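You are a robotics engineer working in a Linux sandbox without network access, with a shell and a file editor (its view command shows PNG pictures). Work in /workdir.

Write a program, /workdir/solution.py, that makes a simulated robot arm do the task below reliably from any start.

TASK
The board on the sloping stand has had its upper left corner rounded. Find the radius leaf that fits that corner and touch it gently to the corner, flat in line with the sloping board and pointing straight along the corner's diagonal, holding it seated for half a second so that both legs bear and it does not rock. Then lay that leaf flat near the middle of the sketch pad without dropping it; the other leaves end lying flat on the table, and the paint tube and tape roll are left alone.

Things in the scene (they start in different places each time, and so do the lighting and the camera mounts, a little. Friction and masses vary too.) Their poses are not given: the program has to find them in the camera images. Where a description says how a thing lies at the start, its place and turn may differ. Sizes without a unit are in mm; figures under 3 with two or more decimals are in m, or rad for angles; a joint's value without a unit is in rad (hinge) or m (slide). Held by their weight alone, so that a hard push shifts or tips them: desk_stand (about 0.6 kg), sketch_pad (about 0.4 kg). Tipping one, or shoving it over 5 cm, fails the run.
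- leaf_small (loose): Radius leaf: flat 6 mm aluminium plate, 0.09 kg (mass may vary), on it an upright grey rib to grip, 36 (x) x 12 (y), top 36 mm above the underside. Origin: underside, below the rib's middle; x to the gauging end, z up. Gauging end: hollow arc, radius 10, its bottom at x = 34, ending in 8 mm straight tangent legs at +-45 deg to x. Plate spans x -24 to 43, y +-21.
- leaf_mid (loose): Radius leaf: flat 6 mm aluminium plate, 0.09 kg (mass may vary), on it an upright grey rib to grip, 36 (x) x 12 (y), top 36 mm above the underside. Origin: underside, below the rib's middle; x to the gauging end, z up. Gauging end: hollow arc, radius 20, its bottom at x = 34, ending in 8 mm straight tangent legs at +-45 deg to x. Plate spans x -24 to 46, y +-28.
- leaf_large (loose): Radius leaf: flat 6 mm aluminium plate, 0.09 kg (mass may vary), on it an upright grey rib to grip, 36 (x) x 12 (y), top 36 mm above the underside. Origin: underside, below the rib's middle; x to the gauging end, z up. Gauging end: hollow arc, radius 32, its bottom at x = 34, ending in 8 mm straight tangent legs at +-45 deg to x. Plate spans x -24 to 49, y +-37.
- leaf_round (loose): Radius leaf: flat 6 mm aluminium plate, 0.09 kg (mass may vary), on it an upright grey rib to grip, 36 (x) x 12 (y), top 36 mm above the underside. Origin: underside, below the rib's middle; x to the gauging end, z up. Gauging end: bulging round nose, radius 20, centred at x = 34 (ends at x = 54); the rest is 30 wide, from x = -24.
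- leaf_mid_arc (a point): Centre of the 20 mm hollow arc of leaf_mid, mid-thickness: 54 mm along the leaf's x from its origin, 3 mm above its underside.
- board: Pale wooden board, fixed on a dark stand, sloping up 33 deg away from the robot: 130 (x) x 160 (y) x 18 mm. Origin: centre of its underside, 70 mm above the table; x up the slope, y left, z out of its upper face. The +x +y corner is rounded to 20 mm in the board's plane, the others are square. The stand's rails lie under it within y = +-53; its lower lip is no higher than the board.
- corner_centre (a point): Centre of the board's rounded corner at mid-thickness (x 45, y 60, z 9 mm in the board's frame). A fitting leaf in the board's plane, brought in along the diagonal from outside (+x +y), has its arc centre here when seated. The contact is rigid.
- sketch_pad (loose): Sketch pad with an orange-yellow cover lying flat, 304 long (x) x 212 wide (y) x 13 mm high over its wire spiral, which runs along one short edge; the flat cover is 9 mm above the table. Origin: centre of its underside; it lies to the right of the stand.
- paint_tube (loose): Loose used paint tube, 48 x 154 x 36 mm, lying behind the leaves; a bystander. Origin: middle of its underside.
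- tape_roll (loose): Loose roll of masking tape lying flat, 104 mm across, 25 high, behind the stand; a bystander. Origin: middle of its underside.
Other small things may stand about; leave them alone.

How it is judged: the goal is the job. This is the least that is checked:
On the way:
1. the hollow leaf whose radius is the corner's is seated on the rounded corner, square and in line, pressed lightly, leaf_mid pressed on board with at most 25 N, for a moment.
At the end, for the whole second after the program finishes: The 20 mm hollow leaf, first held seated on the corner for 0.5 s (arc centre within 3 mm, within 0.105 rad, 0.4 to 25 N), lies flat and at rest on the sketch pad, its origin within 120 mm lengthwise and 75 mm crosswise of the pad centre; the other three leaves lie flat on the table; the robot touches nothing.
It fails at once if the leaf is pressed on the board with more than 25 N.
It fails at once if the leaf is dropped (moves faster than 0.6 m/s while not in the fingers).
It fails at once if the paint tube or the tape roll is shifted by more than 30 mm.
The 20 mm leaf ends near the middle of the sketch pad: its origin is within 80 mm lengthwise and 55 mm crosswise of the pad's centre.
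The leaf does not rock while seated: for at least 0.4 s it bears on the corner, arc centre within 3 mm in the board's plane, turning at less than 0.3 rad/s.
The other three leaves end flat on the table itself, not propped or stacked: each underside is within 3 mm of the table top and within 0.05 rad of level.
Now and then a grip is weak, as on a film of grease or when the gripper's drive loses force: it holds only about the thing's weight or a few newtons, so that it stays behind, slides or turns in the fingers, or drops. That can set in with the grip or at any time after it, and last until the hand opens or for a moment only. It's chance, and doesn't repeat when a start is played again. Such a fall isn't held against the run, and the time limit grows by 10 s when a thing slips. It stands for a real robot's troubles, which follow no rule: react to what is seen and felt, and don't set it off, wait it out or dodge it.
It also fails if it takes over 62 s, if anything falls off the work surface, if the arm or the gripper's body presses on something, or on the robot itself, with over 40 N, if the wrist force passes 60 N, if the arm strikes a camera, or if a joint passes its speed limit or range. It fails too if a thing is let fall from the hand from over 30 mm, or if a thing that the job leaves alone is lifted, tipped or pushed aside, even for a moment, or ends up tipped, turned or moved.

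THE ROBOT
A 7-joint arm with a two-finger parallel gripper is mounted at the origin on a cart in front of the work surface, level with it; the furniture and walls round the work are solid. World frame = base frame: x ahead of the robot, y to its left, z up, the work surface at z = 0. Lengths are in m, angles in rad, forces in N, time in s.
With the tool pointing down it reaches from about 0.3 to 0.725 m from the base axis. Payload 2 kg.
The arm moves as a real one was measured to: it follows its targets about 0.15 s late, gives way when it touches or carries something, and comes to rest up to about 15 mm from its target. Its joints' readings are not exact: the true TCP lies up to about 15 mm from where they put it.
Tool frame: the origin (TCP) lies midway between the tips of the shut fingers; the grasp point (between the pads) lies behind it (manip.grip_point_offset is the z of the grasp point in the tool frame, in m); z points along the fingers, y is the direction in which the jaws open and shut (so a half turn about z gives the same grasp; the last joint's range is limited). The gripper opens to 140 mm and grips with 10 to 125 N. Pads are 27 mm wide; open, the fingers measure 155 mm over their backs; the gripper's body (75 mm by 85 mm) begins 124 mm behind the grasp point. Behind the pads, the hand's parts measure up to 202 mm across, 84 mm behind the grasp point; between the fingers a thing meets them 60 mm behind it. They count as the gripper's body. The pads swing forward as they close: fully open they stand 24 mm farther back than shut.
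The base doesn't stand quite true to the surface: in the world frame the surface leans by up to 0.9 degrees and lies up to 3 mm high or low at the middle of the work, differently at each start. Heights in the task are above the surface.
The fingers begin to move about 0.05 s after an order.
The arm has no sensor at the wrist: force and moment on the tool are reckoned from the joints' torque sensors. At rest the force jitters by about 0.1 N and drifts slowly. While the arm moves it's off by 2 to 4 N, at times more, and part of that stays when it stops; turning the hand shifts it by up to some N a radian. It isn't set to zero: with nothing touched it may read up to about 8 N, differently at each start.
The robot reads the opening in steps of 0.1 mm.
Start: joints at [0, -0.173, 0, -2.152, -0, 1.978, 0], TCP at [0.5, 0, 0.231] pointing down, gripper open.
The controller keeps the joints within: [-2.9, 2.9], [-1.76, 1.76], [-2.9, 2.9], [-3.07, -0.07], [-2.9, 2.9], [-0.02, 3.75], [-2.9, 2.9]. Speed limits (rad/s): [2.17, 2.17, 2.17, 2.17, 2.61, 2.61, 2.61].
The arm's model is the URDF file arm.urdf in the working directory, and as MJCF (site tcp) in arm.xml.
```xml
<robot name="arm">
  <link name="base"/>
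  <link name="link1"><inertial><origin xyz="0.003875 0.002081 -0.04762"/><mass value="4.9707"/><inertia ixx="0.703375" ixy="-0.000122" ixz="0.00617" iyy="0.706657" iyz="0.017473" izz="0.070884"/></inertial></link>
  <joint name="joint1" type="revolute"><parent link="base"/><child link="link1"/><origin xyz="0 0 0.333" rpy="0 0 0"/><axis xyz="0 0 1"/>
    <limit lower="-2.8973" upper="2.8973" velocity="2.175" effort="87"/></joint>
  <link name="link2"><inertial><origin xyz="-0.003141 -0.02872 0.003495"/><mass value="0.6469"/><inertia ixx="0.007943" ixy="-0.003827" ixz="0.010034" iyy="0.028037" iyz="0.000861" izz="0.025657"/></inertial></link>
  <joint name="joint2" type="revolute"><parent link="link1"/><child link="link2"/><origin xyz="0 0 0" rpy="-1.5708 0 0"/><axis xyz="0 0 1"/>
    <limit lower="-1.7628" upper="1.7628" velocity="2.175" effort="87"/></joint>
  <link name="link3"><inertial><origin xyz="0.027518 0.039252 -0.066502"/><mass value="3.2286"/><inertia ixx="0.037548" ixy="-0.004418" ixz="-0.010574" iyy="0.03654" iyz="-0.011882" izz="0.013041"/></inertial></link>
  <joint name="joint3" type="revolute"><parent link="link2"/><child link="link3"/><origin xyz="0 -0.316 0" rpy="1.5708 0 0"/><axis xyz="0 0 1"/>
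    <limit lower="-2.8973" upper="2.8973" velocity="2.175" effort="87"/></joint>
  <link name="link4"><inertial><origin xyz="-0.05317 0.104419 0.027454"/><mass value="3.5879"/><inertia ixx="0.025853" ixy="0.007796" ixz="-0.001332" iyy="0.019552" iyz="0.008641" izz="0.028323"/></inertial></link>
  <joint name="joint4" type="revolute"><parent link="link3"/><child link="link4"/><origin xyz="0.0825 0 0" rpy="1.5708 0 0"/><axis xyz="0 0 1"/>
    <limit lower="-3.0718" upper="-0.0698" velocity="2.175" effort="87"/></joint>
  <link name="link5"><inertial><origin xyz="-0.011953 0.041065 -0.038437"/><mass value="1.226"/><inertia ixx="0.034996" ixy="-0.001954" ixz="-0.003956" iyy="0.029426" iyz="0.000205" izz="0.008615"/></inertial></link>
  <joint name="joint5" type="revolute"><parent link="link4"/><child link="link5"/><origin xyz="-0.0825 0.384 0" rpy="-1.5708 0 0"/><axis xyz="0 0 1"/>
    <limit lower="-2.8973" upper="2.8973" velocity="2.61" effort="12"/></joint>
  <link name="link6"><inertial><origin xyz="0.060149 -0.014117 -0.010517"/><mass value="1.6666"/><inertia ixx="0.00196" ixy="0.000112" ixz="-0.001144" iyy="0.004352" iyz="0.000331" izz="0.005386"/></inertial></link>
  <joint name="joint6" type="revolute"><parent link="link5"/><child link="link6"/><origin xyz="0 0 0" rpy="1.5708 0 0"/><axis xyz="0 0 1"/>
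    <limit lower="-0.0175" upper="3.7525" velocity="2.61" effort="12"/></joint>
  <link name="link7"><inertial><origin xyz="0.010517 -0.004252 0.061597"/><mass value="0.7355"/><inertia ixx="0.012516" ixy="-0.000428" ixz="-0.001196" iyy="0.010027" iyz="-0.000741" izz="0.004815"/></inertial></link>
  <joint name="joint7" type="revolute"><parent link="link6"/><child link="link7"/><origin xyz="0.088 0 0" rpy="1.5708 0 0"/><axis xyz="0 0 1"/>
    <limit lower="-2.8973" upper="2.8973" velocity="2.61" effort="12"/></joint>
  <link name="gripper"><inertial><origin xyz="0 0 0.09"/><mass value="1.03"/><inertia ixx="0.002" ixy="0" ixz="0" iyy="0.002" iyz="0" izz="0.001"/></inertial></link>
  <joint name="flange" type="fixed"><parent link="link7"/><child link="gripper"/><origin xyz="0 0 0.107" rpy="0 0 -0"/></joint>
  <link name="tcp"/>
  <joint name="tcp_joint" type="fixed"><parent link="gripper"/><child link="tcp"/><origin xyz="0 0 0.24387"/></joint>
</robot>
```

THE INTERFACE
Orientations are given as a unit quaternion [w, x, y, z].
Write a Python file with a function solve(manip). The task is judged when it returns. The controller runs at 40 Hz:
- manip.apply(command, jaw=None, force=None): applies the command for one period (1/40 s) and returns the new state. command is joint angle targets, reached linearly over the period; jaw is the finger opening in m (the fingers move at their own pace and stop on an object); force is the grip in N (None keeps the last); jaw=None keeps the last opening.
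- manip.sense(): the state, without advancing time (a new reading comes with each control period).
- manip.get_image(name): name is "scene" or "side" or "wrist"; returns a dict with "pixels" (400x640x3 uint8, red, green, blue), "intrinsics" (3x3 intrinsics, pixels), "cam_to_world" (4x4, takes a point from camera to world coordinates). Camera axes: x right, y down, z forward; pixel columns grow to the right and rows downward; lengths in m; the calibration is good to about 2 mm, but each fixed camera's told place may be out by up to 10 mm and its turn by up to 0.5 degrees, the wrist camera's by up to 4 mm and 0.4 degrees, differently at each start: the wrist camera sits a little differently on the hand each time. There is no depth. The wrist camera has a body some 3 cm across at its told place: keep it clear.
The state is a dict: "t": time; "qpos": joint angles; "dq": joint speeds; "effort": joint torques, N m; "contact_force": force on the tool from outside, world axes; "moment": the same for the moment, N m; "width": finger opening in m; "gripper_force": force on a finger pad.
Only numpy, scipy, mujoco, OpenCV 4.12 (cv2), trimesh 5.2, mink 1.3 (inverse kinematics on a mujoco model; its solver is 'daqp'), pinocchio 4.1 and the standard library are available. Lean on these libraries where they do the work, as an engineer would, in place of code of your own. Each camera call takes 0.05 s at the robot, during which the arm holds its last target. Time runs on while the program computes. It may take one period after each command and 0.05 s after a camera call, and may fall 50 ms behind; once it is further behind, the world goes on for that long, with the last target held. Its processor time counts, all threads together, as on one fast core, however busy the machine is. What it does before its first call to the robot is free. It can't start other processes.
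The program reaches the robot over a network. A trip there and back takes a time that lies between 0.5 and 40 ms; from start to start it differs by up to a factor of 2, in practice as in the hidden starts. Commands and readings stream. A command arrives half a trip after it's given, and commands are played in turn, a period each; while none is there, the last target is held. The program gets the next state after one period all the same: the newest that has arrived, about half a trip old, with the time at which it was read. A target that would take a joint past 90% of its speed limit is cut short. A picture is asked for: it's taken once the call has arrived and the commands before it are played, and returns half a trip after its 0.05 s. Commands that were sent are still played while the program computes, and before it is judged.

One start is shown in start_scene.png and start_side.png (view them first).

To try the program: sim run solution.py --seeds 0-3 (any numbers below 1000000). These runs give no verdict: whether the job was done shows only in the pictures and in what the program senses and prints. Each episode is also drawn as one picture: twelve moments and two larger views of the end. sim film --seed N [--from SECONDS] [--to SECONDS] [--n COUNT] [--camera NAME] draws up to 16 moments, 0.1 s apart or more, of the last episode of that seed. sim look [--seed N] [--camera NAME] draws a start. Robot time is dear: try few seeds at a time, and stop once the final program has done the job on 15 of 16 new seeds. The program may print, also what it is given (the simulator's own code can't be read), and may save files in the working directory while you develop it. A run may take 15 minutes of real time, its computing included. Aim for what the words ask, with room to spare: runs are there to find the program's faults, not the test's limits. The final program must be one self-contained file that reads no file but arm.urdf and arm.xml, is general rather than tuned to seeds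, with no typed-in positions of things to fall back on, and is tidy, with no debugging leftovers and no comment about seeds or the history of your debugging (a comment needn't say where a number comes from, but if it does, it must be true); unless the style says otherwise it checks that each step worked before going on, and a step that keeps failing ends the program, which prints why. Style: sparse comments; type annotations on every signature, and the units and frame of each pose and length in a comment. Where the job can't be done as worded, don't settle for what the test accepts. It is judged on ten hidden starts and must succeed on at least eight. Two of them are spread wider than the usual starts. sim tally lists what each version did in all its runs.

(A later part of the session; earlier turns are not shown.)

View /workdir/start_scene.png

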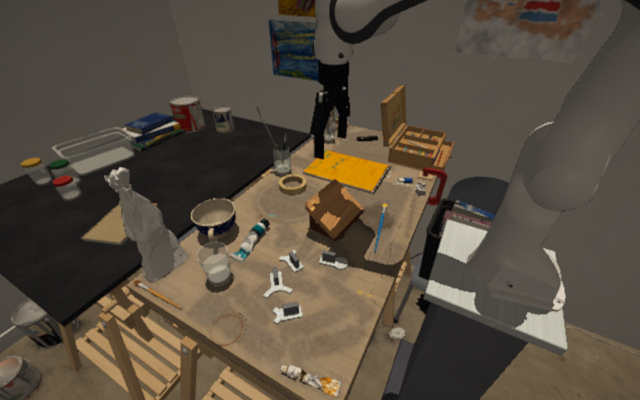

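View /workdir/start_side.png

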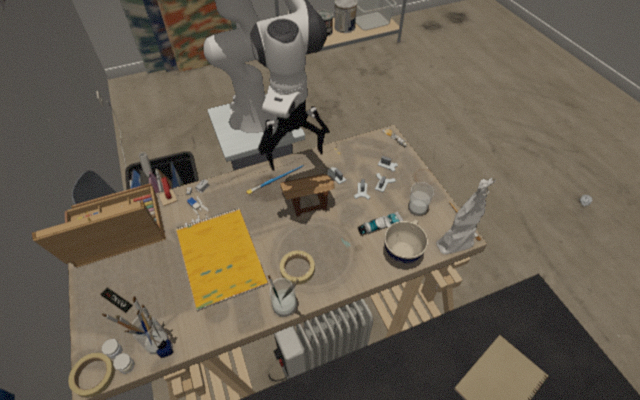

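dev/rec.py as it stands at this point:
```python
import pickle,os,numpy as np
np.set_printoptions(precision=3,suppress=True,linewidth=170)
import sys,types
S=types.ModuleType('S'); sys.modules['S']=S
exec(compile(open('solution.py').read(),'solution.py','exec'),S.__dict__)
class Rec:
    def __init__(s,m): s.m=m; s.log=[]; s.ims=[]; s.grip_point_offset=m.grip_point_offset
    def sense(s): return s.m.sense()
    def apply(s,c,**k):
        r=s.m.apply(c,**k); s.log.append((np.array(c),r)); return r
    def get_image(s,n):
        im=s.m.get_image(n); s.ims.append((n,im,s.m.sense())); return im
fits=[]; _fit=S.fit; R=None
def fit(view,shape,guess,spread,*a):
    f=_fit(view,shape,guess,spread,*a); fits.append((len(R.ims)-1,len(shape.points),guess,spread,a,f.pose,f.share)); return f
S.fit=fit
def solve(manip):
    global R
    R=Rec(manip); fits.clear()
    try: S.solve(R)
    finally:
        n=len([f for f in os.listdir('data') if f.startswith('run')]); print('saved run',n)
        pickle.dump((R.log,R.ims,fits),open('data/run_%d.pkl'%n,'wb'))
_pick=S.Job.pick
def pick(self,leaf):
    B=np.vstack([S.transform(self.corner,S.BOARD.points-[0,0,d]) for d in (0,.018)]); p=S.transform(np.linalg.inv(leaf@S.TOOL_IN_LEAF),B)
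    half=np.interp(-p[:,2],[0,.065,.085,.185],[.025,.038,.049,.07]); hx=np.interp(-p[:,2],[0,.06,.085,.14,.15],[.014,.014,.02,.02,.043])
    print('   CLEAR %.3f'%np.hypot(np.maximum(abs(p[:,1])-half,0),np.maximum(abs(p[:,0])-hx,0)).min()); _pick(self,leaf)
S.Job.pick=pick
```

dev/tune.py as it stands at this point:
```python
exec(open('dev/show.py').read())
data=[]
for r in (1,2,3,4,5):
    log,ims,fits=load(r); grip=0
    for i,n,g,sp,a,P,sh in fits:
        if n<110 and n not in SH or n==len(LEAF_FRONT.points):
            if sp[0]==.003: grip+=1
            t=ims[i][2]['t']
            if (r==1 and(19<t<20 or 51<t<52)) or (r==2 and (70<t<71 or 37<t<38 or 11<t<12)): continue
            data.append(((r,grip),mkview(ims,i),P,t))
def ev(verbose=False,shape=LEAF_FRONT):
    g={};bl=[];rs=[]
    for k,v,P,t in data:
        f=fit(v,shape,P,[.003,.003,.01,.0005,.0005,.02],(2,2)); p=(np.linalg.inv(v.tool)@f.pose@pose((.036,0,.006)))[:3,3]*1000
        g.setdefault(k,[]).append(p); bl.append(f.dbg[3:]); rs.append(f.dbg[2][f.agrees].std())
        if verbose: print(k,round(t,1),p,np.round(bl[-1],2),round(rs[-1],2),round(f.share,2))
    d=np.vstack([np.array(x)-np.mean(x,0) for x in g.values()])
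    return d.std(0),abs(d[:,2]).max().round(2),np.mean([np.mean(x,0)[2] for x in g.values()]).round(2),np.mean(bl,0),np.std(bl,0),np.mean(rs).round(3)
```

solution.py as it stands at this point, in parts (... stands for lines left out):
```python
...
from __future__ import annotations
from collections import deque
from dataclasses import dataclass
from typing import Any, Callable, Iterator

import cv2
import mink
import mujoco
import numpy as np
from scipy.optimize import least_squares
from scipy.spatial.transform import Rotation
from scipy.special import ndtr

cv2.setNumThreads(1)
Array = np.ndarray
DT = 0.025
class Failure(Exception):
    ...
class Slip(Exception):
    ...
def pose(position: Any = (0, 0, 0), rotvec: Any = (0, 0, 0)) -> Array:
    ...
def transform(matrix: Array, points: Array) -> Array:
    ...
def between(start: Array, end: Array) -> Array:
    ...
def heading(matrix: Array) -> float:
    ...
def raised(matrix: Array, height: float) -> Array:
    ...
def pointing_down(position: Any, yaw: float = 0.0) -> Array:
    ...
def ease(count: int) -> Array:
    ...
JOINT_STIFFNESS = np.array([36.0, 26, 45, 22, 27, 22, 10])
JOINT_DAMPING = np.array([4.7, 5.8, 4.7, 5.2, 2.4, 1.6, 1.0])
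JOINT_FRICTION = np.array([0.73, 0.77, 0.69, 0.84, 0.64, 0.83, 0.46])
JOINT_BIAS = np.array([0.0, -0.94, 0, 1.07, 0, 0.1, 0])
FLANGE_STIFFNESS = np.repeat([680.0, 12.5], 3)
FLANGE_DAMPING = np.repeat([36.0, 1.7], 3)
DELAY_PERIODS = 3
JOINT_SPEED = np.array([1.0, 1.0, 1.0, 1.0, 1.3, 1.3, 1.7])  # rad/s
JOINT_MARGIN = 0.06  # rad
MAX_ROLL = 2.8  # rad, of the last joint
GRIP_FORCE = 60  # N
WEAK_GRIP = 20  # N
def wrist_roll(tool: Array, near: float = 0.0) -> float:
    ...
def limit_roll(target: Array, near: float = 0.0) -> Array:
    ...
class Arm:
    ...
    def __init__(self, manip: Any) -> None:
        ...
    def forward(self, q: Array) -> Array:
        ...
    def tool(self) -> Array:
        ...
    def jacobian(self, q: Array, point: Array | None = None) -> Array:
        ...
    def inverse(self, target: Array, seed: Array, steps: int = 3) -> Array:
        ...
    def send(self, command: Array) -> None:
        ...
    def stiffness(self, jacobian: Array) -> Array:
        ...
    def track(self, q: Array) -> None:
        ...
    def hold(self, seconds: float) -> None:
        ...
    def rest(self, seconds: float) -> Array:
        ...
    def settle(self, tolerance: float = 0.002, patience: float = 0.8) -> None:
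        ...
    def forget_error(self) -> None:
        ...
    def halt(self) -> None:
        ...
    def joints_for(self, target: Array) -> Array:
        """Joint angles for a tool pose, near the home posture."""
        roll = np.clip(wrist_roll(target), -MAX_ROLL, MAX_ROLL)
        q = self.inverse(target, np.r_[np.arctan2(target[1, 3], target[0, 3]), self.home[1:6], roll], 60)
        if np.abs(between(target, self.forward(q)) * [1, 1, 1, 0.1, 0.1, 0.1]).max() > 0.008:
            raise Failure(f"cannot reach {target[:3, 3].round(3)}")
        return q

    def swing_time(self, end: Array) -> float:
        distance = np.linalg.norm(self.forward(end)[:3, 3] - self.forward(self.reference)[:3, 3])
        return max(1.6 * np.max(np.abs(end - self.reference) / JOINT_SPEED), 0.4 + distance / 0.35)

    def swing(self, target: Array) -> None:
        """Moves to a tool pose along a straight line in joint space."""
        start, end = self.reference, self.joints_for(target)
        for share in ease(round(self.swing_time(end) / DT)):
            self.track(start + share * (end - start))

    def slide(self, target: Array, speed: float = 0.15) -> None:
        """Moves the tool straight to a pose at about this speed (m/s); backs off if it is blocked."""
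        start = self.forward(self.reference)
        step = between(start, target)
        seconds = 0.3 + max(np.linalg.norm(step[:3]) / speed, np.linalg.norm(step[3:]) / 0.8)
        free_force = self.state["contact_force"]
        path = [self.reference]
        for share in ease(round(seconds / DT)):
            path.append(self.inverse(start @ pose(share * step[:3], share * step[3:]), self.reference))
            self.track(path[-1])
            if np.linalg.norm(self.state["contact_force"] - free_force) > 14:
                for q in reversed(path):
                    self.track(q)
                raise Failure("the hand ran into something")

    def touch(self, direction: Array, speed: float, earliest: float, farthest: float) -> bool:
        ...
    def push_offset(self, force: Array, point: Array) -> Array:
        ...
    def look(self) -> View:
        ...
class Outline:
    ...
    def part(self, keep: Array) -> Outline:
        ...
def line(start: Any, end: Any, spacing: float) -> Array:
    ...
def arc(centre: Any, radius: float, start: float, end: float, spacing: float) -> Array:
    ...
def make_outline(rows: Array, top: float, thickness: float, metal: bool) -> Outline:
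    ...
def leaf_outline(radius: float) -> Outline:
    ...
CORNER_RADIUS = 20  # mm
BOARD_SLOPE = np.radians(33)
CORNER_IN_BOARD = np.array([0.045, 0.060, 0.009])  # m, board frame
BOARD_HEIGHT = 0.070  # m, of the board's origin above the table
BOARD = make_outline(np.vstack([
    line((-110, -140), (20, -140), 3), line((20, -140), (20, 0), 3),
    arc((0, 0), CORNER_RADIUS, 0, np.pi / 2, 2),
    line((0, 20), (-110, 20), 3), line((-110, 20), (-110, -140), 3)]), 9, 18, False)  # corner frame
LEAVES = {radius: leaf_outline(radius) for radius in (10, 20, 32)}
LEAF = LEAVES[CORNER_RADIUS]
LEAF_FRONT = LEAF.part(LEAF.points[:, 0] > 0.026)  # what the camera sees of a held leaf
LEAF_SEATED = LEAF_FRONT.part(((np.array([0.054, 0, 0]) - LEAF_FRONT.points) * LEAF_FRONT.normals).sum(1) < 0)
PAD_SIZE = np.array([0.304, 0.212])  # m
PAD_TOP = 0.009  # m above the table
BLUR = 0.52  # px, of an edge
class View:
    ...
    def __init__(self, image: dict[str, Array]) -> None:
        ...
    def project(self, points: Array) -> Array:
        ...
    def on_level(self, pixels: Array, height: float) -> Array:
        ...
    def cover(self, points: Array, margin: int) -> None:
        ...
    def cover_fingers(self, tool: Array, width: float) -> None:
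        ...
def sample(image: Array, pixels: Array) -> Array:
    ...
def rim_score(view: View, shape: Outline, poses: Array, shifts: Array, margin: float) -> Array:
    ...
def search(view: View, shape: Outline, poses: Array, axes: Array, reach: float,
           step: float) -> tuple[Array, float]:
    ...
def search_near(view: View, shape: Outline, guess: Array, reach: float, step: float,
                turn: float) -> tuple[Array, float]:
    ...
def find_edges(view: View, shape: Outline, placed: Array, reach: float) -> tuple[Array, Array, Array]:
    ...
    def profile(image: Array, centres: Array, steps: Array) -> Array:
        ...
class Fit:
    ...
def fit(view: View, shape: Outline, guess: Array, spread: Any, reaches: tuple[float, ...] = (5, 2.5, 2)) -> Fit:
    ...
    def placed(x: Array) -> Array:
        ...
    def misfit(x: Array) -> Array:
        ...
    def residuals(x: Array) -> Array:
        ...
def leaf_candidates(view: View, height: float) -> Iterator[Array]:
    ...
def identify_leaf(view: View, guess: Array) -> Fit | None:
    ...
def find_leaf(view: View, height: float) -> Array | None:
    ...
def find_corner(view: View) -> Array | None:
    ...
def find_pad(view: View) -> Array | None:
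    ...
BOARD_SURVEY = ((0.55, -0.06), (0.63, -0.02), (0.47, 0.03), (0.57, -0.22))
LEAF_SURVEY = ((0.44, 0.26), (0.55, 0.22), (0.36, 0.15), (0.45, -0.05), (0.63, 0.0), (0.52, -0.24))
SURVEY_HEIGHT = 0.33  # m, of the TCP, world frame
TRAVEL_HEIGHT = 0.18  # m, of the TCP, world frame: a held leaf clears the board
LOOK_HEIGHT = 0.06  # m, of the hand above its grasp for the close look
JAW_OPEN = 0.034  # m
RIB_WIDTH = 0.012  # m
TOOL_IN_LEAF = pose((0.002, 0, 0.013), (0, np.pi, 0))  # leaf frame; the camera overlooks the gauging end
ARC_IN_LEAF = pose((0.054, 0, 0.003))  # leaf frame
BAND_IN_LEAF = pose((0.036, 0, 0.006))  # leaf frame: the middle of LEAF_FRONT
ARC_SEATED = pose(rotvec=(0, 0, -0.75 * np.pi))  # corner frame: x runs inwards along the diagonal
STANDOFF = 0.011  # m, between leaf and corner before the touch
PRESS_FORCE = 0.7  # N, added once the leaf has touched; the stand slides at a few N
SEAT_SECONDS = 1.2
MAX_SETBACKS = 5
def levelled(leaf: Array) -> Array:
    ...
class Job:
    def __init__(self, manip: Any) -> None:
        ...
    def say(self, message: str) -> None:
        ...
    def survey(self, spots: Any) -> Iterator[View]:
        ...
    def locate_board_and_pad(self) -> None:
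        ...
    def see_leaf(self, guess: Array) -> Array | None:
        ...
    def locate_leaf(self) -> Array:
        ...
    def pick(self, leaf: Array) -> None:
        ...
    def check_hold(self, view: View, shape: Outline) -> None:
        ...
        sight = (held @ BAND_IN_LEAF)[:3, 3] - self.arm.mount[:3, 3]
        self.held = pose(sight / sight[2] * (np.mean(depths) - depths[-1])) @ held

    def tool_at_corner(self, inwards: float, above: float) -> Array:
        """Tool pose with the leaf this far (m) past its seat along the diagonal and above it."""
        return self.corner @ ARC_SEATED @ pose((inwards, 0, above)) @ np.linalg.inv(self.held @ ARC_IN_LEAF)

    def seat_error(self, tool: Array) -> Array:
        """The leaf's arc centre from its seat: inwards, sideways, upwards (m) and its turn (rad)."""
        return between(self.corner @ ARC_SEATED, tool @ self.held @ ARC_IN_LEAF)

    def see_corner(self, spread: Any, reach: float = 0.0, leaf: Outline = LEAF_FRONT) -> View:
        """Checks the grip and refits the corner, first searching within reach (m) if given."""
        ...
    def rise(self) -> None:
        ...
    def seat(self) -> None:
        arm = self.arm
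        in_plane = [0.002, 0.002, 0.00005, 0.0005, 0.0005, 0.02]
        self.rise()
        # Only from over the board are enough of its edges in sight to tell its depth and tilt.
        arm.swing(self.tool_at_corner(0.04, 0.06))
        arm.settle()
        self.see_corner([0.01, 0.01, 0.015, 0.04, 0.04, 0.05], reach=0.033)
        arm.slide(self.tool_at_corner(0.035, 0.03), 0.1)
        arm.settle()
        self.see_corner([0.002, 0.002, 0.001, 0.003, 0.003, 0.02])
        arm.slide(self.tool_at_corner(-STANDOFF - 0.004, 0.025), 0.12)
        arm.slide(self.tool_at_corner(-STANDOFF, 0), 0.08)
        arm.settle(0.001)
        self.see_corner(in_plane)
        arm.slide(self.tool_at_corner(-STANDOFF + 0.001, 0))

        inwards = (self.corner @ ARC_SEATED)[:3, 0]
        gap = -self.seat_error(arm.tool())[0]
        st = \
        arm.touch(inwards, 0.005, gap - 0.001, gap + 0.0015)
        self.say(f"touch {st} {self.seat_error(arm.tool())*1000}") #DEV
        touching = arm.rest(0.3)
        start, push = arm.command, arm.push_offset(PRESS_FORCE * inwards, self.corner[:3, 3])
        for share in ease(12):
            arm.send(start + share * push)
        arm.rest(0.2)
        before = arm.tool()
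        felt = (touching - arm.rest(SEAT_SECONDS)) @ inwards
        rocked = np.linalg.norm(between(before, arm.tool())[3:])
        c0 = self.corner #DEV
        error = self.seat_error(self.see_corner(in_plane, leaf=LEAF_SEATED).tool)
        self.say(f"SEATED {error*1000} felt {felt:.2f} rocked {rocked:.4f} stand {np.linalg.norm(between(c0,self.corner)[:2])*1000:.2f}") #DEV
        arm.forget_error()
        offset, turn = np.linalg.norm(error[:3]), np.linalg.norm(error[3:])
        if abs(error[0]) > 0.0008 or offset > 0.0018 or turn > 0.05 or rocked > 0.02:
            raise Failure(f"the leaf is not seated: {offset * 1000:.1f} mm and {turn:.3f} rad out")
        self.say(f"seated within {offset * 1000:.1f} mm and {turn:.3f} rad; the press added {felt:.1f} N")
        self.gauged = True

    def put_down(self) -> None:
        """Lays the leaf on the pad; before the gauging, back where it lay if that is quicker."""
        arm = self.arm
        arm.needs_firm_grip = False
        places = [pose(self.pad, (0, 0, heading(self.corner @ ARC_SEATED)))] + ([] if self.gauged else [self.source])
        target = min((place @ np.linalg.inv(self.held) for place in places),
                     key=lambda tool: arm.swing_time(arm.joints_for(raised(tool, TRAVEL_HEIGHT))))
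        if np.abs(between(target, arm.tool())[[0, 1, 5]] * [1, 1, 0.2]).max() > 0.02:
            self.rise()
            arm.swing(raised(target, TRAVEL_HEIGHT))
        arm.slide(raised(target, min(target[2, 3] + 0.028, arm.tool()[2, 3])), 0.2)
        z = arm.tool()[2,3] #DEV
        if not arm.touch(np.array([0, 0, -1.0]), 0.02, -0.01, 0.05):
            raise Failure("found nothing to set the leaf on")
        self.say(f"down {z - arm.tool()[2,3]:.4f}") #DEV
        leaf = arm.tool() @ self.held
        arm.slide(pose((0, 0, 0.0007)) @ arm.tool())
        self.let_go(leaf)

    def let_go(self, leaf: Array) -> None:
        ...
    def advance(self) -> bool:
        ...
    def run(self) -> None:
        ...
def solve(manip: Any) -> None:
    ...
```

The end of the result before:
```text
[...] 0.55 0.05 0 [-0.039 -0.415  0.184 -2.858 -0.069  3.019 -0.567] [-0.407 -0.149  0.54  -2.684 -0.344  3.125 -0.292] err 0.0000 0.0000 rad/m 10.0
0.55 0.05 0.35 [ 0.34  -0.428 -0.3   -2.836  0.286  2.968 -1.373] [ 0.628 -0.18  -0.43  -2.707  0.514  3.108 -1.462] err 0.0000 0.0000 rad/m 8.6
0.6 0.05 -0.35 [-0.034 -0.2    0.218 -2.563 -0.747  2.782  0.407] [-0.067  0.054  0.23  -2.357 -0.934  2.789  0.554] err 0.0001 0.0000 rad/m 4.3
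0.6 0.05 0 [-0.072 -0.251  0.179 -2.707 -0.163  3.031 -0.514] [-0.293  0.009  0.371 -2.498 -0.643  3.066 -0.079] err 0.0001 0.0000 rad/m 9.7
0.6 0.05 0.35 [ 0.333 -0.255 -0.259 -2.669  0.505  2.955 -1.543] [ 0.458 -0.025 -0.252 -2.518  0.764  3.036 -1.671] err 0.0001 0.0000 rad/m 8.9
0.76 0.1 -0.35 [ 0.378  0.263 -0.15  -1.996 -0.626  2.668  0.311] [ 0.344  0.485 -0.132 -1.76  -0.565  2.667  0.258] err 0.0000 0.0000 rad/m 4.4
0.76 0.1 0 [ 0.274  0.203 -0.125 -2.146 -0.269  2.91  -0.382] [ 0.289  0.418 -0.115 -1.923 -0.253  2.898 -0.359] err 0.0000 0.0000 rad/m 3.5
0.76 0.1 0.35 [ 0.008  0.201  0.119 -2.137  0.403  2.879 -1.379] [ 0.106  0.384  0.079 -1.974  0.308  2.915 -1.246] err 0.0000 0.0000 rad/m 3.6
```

```bash
cd /workdir; python - <<'E'
exec(open('dev/ed.py').read())
block("    def swing_time(","    def slide(",'''    def plan(self, target: Array) -> tuple[CubicSpline, float]:
        """Joint path that takes the TCP straight to a distant pose, and the time (s) it needs."""
        start, end = self.reference, self.joints_for(target)
        first, last = self.forward(start)[:3, 3], self.forward(end)[:3, 3]
        shares, knots = np.linspace(0, 1, 9), []
        for share in shares:
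            q = start + share * (end - start)
            waypoint = self.forward(q)
            waypoint[:3, 3] = first + share * (last - first)
            knots.append(self.inverse(waypoint, q, 8))
        path = CubicSpline(shares, knots)
        turning = 1.6 * np.max(np.abs(path(shares[1:-1], 1)) / JOINT_SPEED)
        return path, max(turning, 0.4 + np.linalg.norm(last - first) / 0.35)

    def swing(self, target: Array) -> None:
        path, seconds = self.plan(target)
        for q in path(ease(round(seconds / DT))):
            self.track(q)

    def has_room(self, target: Array) -> bool:
        """Whether a tool pose can be reached without folding the elbow right up."""
        try:
            return bool(self.joints_for(target)[3] > self.model.jnt_range[3, 0] + 0.12)
        except Failure:
            return False

''')
sub(("from scipy.optimize","from scipy.interpolate import CubicSpline\nfrom scipy.optimize"),
("arm.swing_time(arm.joints_for(raised(tool, TRAVEL_HEIGHT))))","arm.plan(raised(tool, TRAVEL_HEIGHT))[1])"),
("arm.swing(self.tool_at_corner(0.04, 0.06))","arm.swing(self.tool_over_board(0.04, 0.06))"),
("arm.slide(self.tool_at_corner(0.035, 0.03), 0.1)","arm.slide(self.tool_over_board(0.035, 0.032), 0.1)"),
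("    def seat_error(",'''    def tool_over_board(self, inwards: float, above: float) -> Array:
        """As tool_at_corner, but with the hand more upright if the board is very near the base."""
        tool = self.tool_at_corner(inwards, above)
        pivot = pose((tool @ self.held @ ARC_IN_LEAF)[:3, 3])
        leaning = [pivot @ pose(rotvec=(0, lean, 0)) @ np.linalg.inv(pivot) @ tool for lean in (0, 0.08, 0.16, 0.24)]
        return next(filter(self.arm.has_room, leaning), leaning[-1])

    def seat_error('''),
)
E
python - <<'E'
exec(open('dev/show.py').read())
import time
J=Job(M()); arm=J.arm; arm.home=np.array([0,-.173,0,-2.152,0,1.978,0]); J.held=np.linalg.inv(TOOL_IN_LEAF)
for x,y in((.42,.05),(.45,.1),(.45,-.05),(.48,.0),(.5,.06),(.55,.05),(.76,.1)):
  for yaw in(-.35,0,.35):
    J.corner=pose((x,y,.102),(0,0,yaw))@pose(rotvec=(0,-BOARD_SLOPE,0))
    t=time.process_time(); w=[J.tool_over_board(.04,.06),J.tool_over_board(.035,.032),J.tool_at_corner(-.015,.025),J.tool_at_corner(-.011,0),J.tool_at_corner(0,0)]; t=time.process_time()-t
    q=q0=arm.joints_for(w[0]); mx=0;em=0
    for a,b in zip(w,w[1:]):
        st=between(a,b); n=round((.3+max(np.linalg.norm(st[:3])/.12,np.linalg.norm(st[3:])/.8))/DT)
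        for u in ease(n):
            T=a@pose(u*st[:3],u*st[3:]); q1=arm.inverse(T,q); mx=max(mx,abs(q1-q).max()/DT); q=q1; em=max(em,abs(between(T,arm.forward(q))[:3]).max())
    r=[]
    for lx,ly in((.32,.3),(.55,.4),(.5,.15)):
      for h in np.arange(-3,3.2,1):
        arm.reference=arm.joints_for(raised(limit_roll(pose((lx,ly,0),(0,0,h))@TOOL_IN_LEAF),.18)); p,sec=arm.plan(w[0]); Q=p(ease(round(sec/DT)))
        r.append([sec,(abs(np.diff(Q,axis=0))/DT/[2.17,2.17,2.17,2.17,2.61,2.61,2.61]).max(),-min(arm.forward(k)[2,3] for k in Q[::4]),-Q[:,3].min(),abs(Q[:,6]).max()])
    print(x,y,yaw,q0,'q4 %.2f err %.4f %.4f v %.1f t %.2f'%(q[3],em,abs(between(T,arm.forward(q))).max(),mx,t),np.max(r,0))
E
sim run dev/rec.py --seeds 10-15
```

```text
0.42 0.05 -0.35 [ 0.108 -0.727  0.284 -2.929 -0.206  2.511  0.049] q4 -2.95 err 0.0000 0.0000 v 0.5 t 0.04 [ 3.098  0.766 -0.159  2.929  2.8  ]
0.42 0.05 0 [ 0.132 -0.76   0.06  -2.954 -0.032  2.525 -0.58 ] q4 -3.01 err 0.0001 0.0000 v 8.1 t 0.05 [ 3.322  0.766 -0.158  2.954  2.8  ]
0.42 0.05 0.35 [ 0.137 -0.758 -0.153 -2.937  0.132  2.489 -1.195] q4 -2.99 err 0.0001 0.0000 v 9.0 t 0.05 [ 4.018  0.752 -0.162  2.937  2.8  ]
0.45 0.1 -0.35 [ 0.074 -0.69   0.463 -2.935 -0.302  2.677  0.31 ] q4 -2.79 err 0.0000 0.0000 v 0.4 t 0.01 [ 3.099  0.76  -0.165  2.935  2.8  ]
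0.45 0.1 0 [ 0.192 -0.659  0.139 -2.926 -0.092  2.666 -0.393] q4 -2.93 err 0.0000 0.0000 v 0.6 t 0.02 [ 3.071  0.767 -0.161  2.926  2.8  ]
0.45 0.1 0.35 [ 0.266 -0.688 -0.115 -2.946  0.115  2.669 -1.05 ] q4 -3.00 err 0.0000 0.0000 v 0.6 t 0.01 [ 3.785  0.765 -0.163  2.946  2.8  ]
0.45 -0.05 -0.35 [-0.153 -0.68   0.21  -2.935 -0.147  2.641 -0.299] q4 -2.95 err 0.0000 0.0000 v 0.5 t 0.01 [ 3.399  0.764 -0.159  2.935  2.8  ]
0.45 -0.05 0 [-0.092 -0.641 -0.029 -2.884  0.04   2.576 -0.934] q4 -3.01 err 0.0001 0.0000 v 4.7 t 0.01 [ 3.756  0.766 -0.158  2.884  2.8  ]
0.45 -0.05 0.35 [-0.059 -0.654 -0.246 -2.88   0.247  2.548 -1.583] q4 -3.00 err 0.0000 0.0000 v 0.6 t 0.02 [ 4.455  0.764 -0.163  2.88   2.8  ]
0.48 0.0 -0.35 [-0.121 -0.615  0.312 -2.909 -0.221  2.737 -0.084] q4 -2.82 err 0.0000 0.0000 v 0.6 t 0.01 [ 3.244  0.767 -0.162  2.909  2.8  ]
0.48 0.0 0 [ 0.005 -0.6    0.021 -2.899  0.004  2.715 -0.764] q4 -2.93 err 0.0000 0.0000 v 0.6 t 0.01 [ 3.523  0.767 -0.161  2.899  2.8  ]
0.48 0.0 0.35 [ 0.11  -0.645 -0.253 -2.933  0.235  2.733 -1.451] q4 -2.94 err 0.0000 0.0000 v 0.5 t 0.01 [ 4.267  0.765 -0.164  2.933  2.8  ]
0.5 0.06 -0.35 [-0.125 -0.564  0.464 -2.871 -0.33   2.8    0.183] q4 -2.69 err 0.0000 0.0000 v 0.5 t 0.01 [ 3.101  0.764 -0.165  2.871  2.8  ]
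0.5 0.06 0 [ 0.059 -0.557  0.133 -2.911 -0.067  2.845 -0.537] q4 -2.83 err 0.0000 0.0000 v 0.5 t 0.01 [ 3.223  0.764 -0.163  2.911  2.8  ]
0.5 0.06 0.35 [ 0.236 -0.564 -0.194 -2.899  0.197  2.811 -1.251] q4 -2.87 err 0.0000 0.0000 v 0.4 t 0.02 [ 3.98   0.769 -0.164  2.899  2.8  ]
0.55 0.05 -0.35 [-0.186 -0.382  0.416 -2.732 -0.529  2.827  0.273] q4 -2.52 err 0.0000 0.0000 v 0.6 t 0.01 [ 3.014  0.761 -0.165  2.741  2.8  ]
0.55 0.05 0 [-0.039 -0.415  0.184 -2.858 -0.069  3.019 -0.567] q4 -2.68 err 0.0000 0.0000 v 0.7 t 0.01 [ 3.239  0.765 -0.165  2.858  2.8  ]
0.55 0.05 0.35 [ 0.34  -0.428 -0.3   -2.836  0.286  2.968 -1.373] q4 -2.71 err 0.0000 0.0000 v 0.6 t 0.01 [ 4.066  0.748 -0.165  2.836  2.8  ]
0.76 0.1 -0.35 [ 0.378  0.263 -0.15  -1.996 -0.626  2.668  0.311] q4 -1.76 err 0.0000 0.0000 v 0.5 t 0.01 [ 3.065  0.762 -0.165  2.439  2.8  ]
0.76 0.1 0 [ 0.274  0.203 -0.125 -2.146 -0.269  2.91  -0.382] q4 -1.92 err 0.0000 0.0000 v 0.4 t 0.01 [ 3.135  0.756 -0.165  2.458  2.8  ]
0.76 0.1 0.35 [ 0.008  0.201  0.119 -2.137  0.403  2.879 -1.379] q4 -1.97 err 0.0000 0.0000 v 0.4 t 0.01 [ 4.329  0.748 -0.165  2.452  2.8  ]
seed 10: ran (47.39 s, 1.38 s of it while the program computed)
  peaks (forces smoothed over 0.04 s; joint_speed as a share of its limit): {'wrist_N': 5.52, 'joint_speed': 0.78}
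  printed:
       corner 0.9614542126655579 [ 0.632 -0.032  0.07 ] 0.03750000000000001
       pad [ 0.543 -0.244] [0.216 0.297]
      0.9 s  corner at [0.662 0.029 0.102], pad at [ 0.543 -0.244  0.009]
       merit {10: 0.44, 20: 0.92, 32: 0.14} [0.36 0.34]
      2.6 s  20 mm leaf at [0.36  0.341 0.003], heading 1.69
      6.0 s  close 0.96 [ 13.076   9.797   3.924   1.496 -18.017  12.904]
       CLEAR 0.352
      8.0 s  held 1.00 [ 1.997  3.789  1.668 -0.301  0.068  5.922] w 0.0094 f 61
      8.8 s  hold 1.00 [0.026 0.001 0.096] bloom 0.04
     13.0 s  hold 0.96 [ 0.105 -0.064 -0.261] bloom 0.32
     13.0 s  board 0.88 [-17.895  -8.502   3.761   6.166   5.775   4.224] edges [25, 29, 35, 24] slope 0.008
     13.9 s  hold 0.99 [ 0.114 -0.072 -0.294] bloom 0.35
     13.9 s  board 0.80 [ 0.099 -0.332 -0.048  0.275  0.444 -0.013] edges [27, 20, 23, 12] slope 0.009
     15.5 s  hold 0.96 [ 0.077 -0.069 -0.44 ] bloom 0.42
     15.5 s  board 0.80 [ 0.45   0.449  0.     0.004 -0.02  -1.625] edges [29, 32, 0, 0] slope 0.009
     18.5 s  touch False [1.505 0.756 0.208 1.586 3.692 0.457]
     20.6 s  hold 0.88 [ 1.917 -0.001 -1.49 ] bloom -0.02
     20.6 s  the leaf has moved in the fingers
     25.2 s  down 0.0217
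     26.9 s  close 0.90 [  3.66    0.755  -4.991  10.446 -33.021  -1.688]
       CLEAR 0.133
     28.9 s  held 0.97 [-1.894  3.733  2.231  0.704 -0.661  4.984] w 0.0094 f 61
     29.6 s  hold 0.96 [-0.04   0.025 -0.379] bloom 0.04
     32.6 s  hold 0.70 [-0.039 -0.037  1.163] bloom 0.87
     32.6 s  board 0.79 [ 5.146  1.009  1.844 -0.588  4.682  9.493] edges [26, 14, 28, 18] slope 0.012
     33.5 s  hold 0.97 [0.12  0.024 0.266] bloom 0.32
     33.5 s  board 0.84 [-0.19  -0.618  0.068 -0.329  0.779  0.721] edges [27, 23, 25, 14] slope 0.012
     35.0 s  hold 0.91 [0.14  0.008 0.296] bloom 0.36
     35.0 s  board 0.77 [ 0.489  0.421  0.     0.002 -0.013 -0.668] edges [28, 32, 0, 0] slope 0.012
     37.6 s  touch True [-0.138 -0.15  -0.06   0.161  1.164  0.113]
     39.6 s  hold 0.90 [0.363 0.075 1.197] bloom 0.03
     39.6 s  board 0.62 [ 0.202 -0.296  0.005 -0.026 -0.021  0.475] edges [31, 12, 5, 0] slope 0.012
     39.6 s  SEATED [-0.092  0.181  0.245  0.858  3.59   1.259] felt 0.63 rocked 0.0001 stand 0.36
     39.6 s  seated within 0.3 mm and 0.004 rad; the press added 0.6 N
     44.4 s  down 0.0241
     46.0 s  close 0.91 [  1.919   0.604  -2.317   7.209 -27.345  -4.696]
     46.0 s  done: the leaf lies on the pad
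    saved run 9
seed 11: ran (28.02 s, 1.12 s of it while the program computed)
  peaks (forces smoothed over 0.04 s; joint_speed as a share of its limit): {'wrist_N': 5.13, 'joint_speed': 0.62}
  printed:
       corner 0.7728105187416077 [ 0.491 -0.017  0.07 ] -0.21249999999999994
       pad [ 0.561 -0.314] [0.216 0.299]
      0.9 s  corner at [0.536 0.035 0.102], pad at [ 0.561 -0.314  0.009]
       merit {10: 0.43, 20: 0.93, 32: 0.18} [0.503 0.36 ]
      2.6 s  20 mm leaf at [ 0.506  0.361 -0.   ], heading -2.26
      5.3 s  close 0.94 [ -3.458 -12.504   0.168  -5.493  -5.757  15.535]
       CLEAR 0.265
      7.3 s  held 0.89 [-0.776 -0.056 -0.131  0.772 -0.059 -1.149] w 0.0093 f 61
      8.1 s  hold 0.86 [ 0.203 -0.07   0.895] bloom 0.17
     12.1 s  hold 0.85 [ 0.121 -0.085  0.622] bloom 0.09
     12.1 s  board 0.92 [ -8.856 -12.373   3.751   0.256  11.884  14.644] edges [30, 34, 31, 17] slope 0.009
     13.0 s  hold 0.98 [ 0.212 -0.093  0.935] bloom 0.08
     13.0 s  board 0.86 [ 0.316 -0.431 -0.145 -1.992  1.566  0.712] edges [36, 26, 23, 6] slope 0.008
     14.6 s  hold 0.98 [ 0.208 -0.144  0.763] bloom 0.16
     14.6 s  board 0.90 [ 1.343  0.689 -0.    -0.004  0.037  1.061] edges [37, 33, 0, 0] slope 0.008
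     17.1 s  touch True [-0.113 -0.329  0.015 -0.644  1.906 -0.2  ]
     19.2 s  hold 0.96 [ 0.332 -0.131  1.567] bloom -0.01
     19.2 s  board 0.93 [ 0.247 -0.132 -0.005  0.022  0.052  0.086] edges [35, 33, 3, 0] slope 0.008
     19.2 s  SEATED [ 0.159 -0.063  0.526  0.08   3.045  1.203] felt 1.35 rocked 0.0002 stand 0.28
     19.2 s  seated within 0.6 mm and 0.003 rad; the press added 1.3 N
     25.0 s  down 0.0235
     26.6 s  close 0.87 [  2.044  -1.562  -2.433  -2.54  -19.79   10.655]
     26.6 s  done: the leaf lies on the pad
    saved run 7
seed 12: ran (26.55 s, 1.12 s of it while the program computed)
  peaks (forces smoothed over 0.04 s; joint_speed as a share of its limit): {'wrist_N': 6.02, 'joint_speed': 0.6}
  printed:
       corner 0.7309744954109192 [0.445 0.012 0.07 ] -0.14999999999999994
       pad [ 0.553 -0.335] [0.223 0.306]
      0.9 s  corner at [0.487 0.066 0.102], pad at [ 0.553 -0.335  0.009]
       merit {10: 0.44, 20: 1.0, 32: 0.19} [0.428 0.275]
      2.6 s  20 mm leaf at [0.428 0.275 0.005], heading 2.83
      5.1 s  close 0.96 [ 8.475 -8.721  0.875 -5.942  1.135 18.073]
       CLEAR 0.153
      7.0 s  held 0.98 [ 1.304  1.919 -1.169  0.455  0.616  2.119] w 0.0089 f 61
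      7.8 s  hold 1.00 [-0.032 -0.003 -0.05 ] bloom 0.23
     10.7 s  hold 1.00 [ 0.074 -0.024  0.447] bloom 0.41
     10.7 s  board 0.88 [ -6.369 -12.287  12.635  21.82   20.116  12.237] edges [30, 32, 31, 15] slope 0.030
     11.5 s  hold 0.96 [ 0.102 -0.018  0.467] bloom 0.42
     11.5 s  board 0.82 [-0.248 -1.027  0.22   1.076  0.141  0.332] edges [33, 23, 24, 8] slope 0.031
     13.1 s  hold 0.98 [ 0.199 -0.065  0.759] bloom 0.37
     13.1 s  board 0.59 [ 1.022 -1.311 -0.    -0.001  0.013  0.54 ] edges [38, 7, 0, 0] slope 0.031
     15.6 s  touch True [-0.429 -0.217  0.053 -0.183  1.767  0.021]
     17.6 s  hold 0.94 [ 0.446 -0.012  2.208] bloom 0.10
     17.6 s  board 0.76 [-0.102 -0.078 -0.006  0.029  0.033 -1.153] edges [34, 19, 4, 0] slope 0.031
     17.6 s  SEATED [-0.049 -0.031  0.704  0.039  2.588  4.907] felt 0.12 rocked 0.0001 stand 0.13
     17.6 s  seated within 0.7 mm and 0.006 rad; the press added 0.1 N
     23.3 s  down 0.0139
     24.9 s  close 0.97 [  2.26    0.762  -3.079  20.057 -30.767  -2.143]
     24.9 s  done: the leaf lies on the pad
    saved run 6
seed 13: ran (42.03 s, 1.85 s of it while the program computed)
  peaks (forces smoothed over 0.04 s; joint_speed as a share of its limit): {'wrist_N': 4.83, 'joint_speed': 0.77}
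  printed:
       corner 0.8456525802612305 [ 0.611 -0.07   0.07 ] -0.11249999999999995
       pad [ 0.525 -0.314] [0.217 0.299]
      1.0 s  corner at [ 0.65  -0.014  0.102], pad at [ 0.525 -0.314  0.009]
       merit {10: 0.46, 20: 1.0, 32: 0.23} [0.432 0.18 ]
      2.7 s  20 mm leaf at [0.433 0.18  0.009], heading -0.94
      6.8 s  close 0.95 [ -4.973   1.653  -1.634  10.217 -26.865  14.939]
       CLEAR 0.195
      8.8 s  held 1.00 [-2.895 -1.371  0.709 -0.431  0.299 -0.23 ] w 0.0090 f 61
      9.6 s  hold 1.00 [-0.056  0.055 -0.252] bloom -0.10
     12.5 s  hold 0.93 [0.512 0.08  1.317] bloom 0.27
     12.5 s  board 0.80 [-10.668  -8.903   5.697  -6.706   1.746   5.593] edges [26, 25, 34, 17] slope -0.003
     13.4 s  hold 1.00 [0.506 0.068 1.365] bloom 0.30
     13.4 s  board 0.80 [ 0.156 -0.077  0.037  0.45  -0.15   0.86 ] edges [28, 21, 23, 12] slope -0.003
     14.9 s  hold 0.78 [ 0.931 -0.101  2.685] bloom 0.31
     14.9 s  the leaf has moved in the fingers
     19.2 s  down 0.0212
     20.8 s  close 0.94 [  2.249   0.436  -2.325   2.639 -39.454  -1.623]
       CLEAR 0.159
     22.8 s  held 0.91 [-2.233 -1.138  2.56   0.386 -0.444 -0.965] w 0.0092 f 61
     23.6 s  hold 0.86 [-0.028  0.009 -0.275] bloom 0.05
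     26.9 s  hold 0.88 [0.206 0.002 0.55 ] bloom 0.30
     26.9 s  board 0.79 [-0.039  0.168  0.277  2.545  0.989 -0.34 ] edges [25, 17, 29, 18] slope -0.001
     27.8 s  hold 1.00 [ 0.184 -0.013  0.42 ] bloom 0.34
     27.8 s  board 0.81 [ 0.067 -0.292 -0.259 -0.505 -0.056  0.524] edges [29, 21, 23, 12] slope -0.001
     29.4 s  hold 0.80 [ 0.623 -0.228  1.837] bloom 0.31
     29.4 s  board 0.74 [ 0.08   0.551  0.003 -0.016 -0.065 -0.837] edges [27, 30, 1, 0] slope -0.001
     32.0 s  touch True [ 0.222 -0.281 -0.024 -0.142  1.802 -0.289]
     34.1 s  hold 0.90 [0.498 0.01  1.789] bloom 0.06
     34.1 s  board 0.83 [ 0.66  -0.135  0.006 -0.03  -0.058  0.742] edges [28, 32, 4, 0] slope -0.001
     34.1 s  SEATED [ 0.194  0.082  0.639  0.164  2.14  -5.656] felt 0.97 rocked 0.0002 stand 0.67
     34.1 s  seated within 0.7 mm and 0.006 rad; the press added 1.0 N
     38.8 s  down 0.0204
     40.4 s  close 0.90 [  2.087   0.37   -2.979  -4.901 -46.391  -7.167]
     40.4 s  done: the leaf lies on the pad
    saved run 8
seed 14: ran (28.76 s, 1.79 s of it while the program computed)
  peaks (forces smoothed over 0.04 s; joint_speed as a share of its limit): {'wrist_N': 5.81, 'joint_speed': 0.52}
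  printed:
       corner 0.6903842687606812 [ 0.504 -0.06   0.07 ] 0.11249999999999995
       pad [ 0.58  -0.282] [0.299 0.22 ]
      0.9 s  corner at [0.53  0.004 0.102], pad at [ 0.58  -0.282  0.009]
       merit {10: 0.49, 20: 0.93, 32: 0.21} [0.558 0.32 ]
      2.6 s  20 mm leaf at [0.558 0.322 0.002], heading -3.11
      5.8 s  close 0.90 [  5.181 -10.821   2.975  19.043  -3.442   8.243]
       CLEAR 0.258
      7.8 s  held 1.00 [0.766 0.682 0.467 0.717 0.495 2.561] w 0.0092 f 61
      8.6 s  hold 0.84 [-0.061  0.019 -0.133] bloom 0.04
     13.1 s  hold 0.90 [ 0.013 -0.065  0.336] bloom 0.15
     13.1 s  board 0.70 [-16.63   -8.664   4.867  10.955  26.437  22.396] edges [20, 33, 35, 4] slope 0.026
     14.1 s  hold 0.89 [-0.057 -0.114 -0.009] bloom 0.24
     14.1 s  board 0.82 [-1.186 -1.14  -0.802 -1.681 -0.978  1.052] edges [23, 27, 24, 13] slope 0.025
     15.7 s  hold 0.86 [ 0.006 -0.109  0.355] bloom 0.31
     15.7 s  board 0.91 [ 0.057 -0.173 -0.    -0.001  0.006  0.169] edges [38, 31, 0, 0] slope 0.025
     18.1 s  touch True [-0.474 -0.112 -0.007 -0.137  0.798  0.225]
     20.2 s  hold 0.90 [ 0.307 -0.052  1.648] bloom -0.02
     20.2 s  board 0.92 [-0.135 -0.165  0.001 -0.005 -0.01  -0.573] edges [34, 31, 4, 0] slope 0.025
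     20.2 s  SEATED [-0.085  0.125  0.323  0.845  2.511  5.26 ] felt 0.84 rocked 0.0001 stand 0.21
     20.2 s  seated within 0.4 mm and 0.006 rad; the press added 0.8 N
     25.7 s  down 0.0175
     27.4 s  close 0.72 [  2.608  -0.737  -1.556   8.693 -20.833  15.784]
     27.4 s  done: the leaf lies on the pad
    saved run 10
seed 15: ran (29.57 s, 1.06 s of it while the program computed)
  peaks (forces smoothed over 0.04 s; joint_speed as a share of its limit): {'wrist_N': 5.17, 'joint_speed': 0.77}
  printed:
       corner 0.759731113910675 [ 0.485 -0.096  0.07 ] -0.22499999999999998
       pad [ 0.56  -0.349] [0.216 0.298]
      0.9 s  corner at [ 0.53  -0.044  0.102], pad at [ 0.56  -0.349  0.009]
       merit {10: 0.38, 20: 0.91, 32: 0.18} [0.508 0.268]
      2.6 s  20 mm leaf at [0.506 0.266 0.01 ], heading 0.76
      6.3 s  close 0.93 [  6.26   20.488  -2.818  -8.75  -16.424  12.418]
       CLEAR 0.260
      8.3 s  held 0.96 [ 0.602  4.968  1.398  0.227  0.951 -0.717] w 0.0090 f 60
      9.1 s  hold 0.99 [-0.014  0.032 -0.042] bloom -0.03
     13.4 s  hold 0.96 [ 0.288 -0.053  0.374] bloom 0.09
     13.4 s  board 0.89 [-12.701 -12.074   7.239   1.678  45.684  21.803] edges [26, 31, 33, 21] slope 0.034
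     14.2 s  hold 0.88 [ 0.294 -0.051  0.366] bloom 0.07
     14.2 s  board 0.90 [-0.28  -1.376 -0.546 -0.775  0.979 -0.217] edges [34, 24, 25, 12] slope 0.034
     15.8 s  hold 0.80 [ 0.336 -0.135  0.571] bloom 0.15
     15.8 s  board 0.75 [ 1.496  0.31  -0.     0.013 -0.064 -0.944] edges [23, 35, 0, 0] slope 0.034
     18.4 s  touch True [-0.584 -0.385 -0.08  -0.45   1.906  0.477]
     20.4 s  hold 0.74 [ 0.542 -0.087  1.571] bloom -0.16
     20.4 s  board 0.89 [ 0.636 -0.04   0.005 -0.015 -0.09   0.387] edges [30, 33, 5, 0] slope 0.034
     20.4 s  SEATED [-0.462 -0.082  0.461  0.005  2.059  1.489] felt -0.71 rocked 0.0002 stand 0.64
     20.4 s  seated within 0.7 mm and 0.003 rad; the press added -0.7 N
     26.5 s  down 0.0263
     28.1 s  close 0.86 [  1.839   1.27   -1.188  15.752 -15.758  -7.794]
     28.1 s  done: the leaf lies on the pad
    saved run 11
seed 10 drawn, picture: /workdir/pics/film_22_10.png
seed 11 drawn, picture: /workdir/pics/film_22_11.png
seed 12 drawn, picture: /workdir/pics/film_22_12.png
seed 13 drawn, picture: /workdir/pics/film_22_13.png
seed 14 drawn, picture: /workdir/pics/film_22_14.png
seed 15 drawn, picture: /workdir/pics/film_22_15.png
6 run
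```

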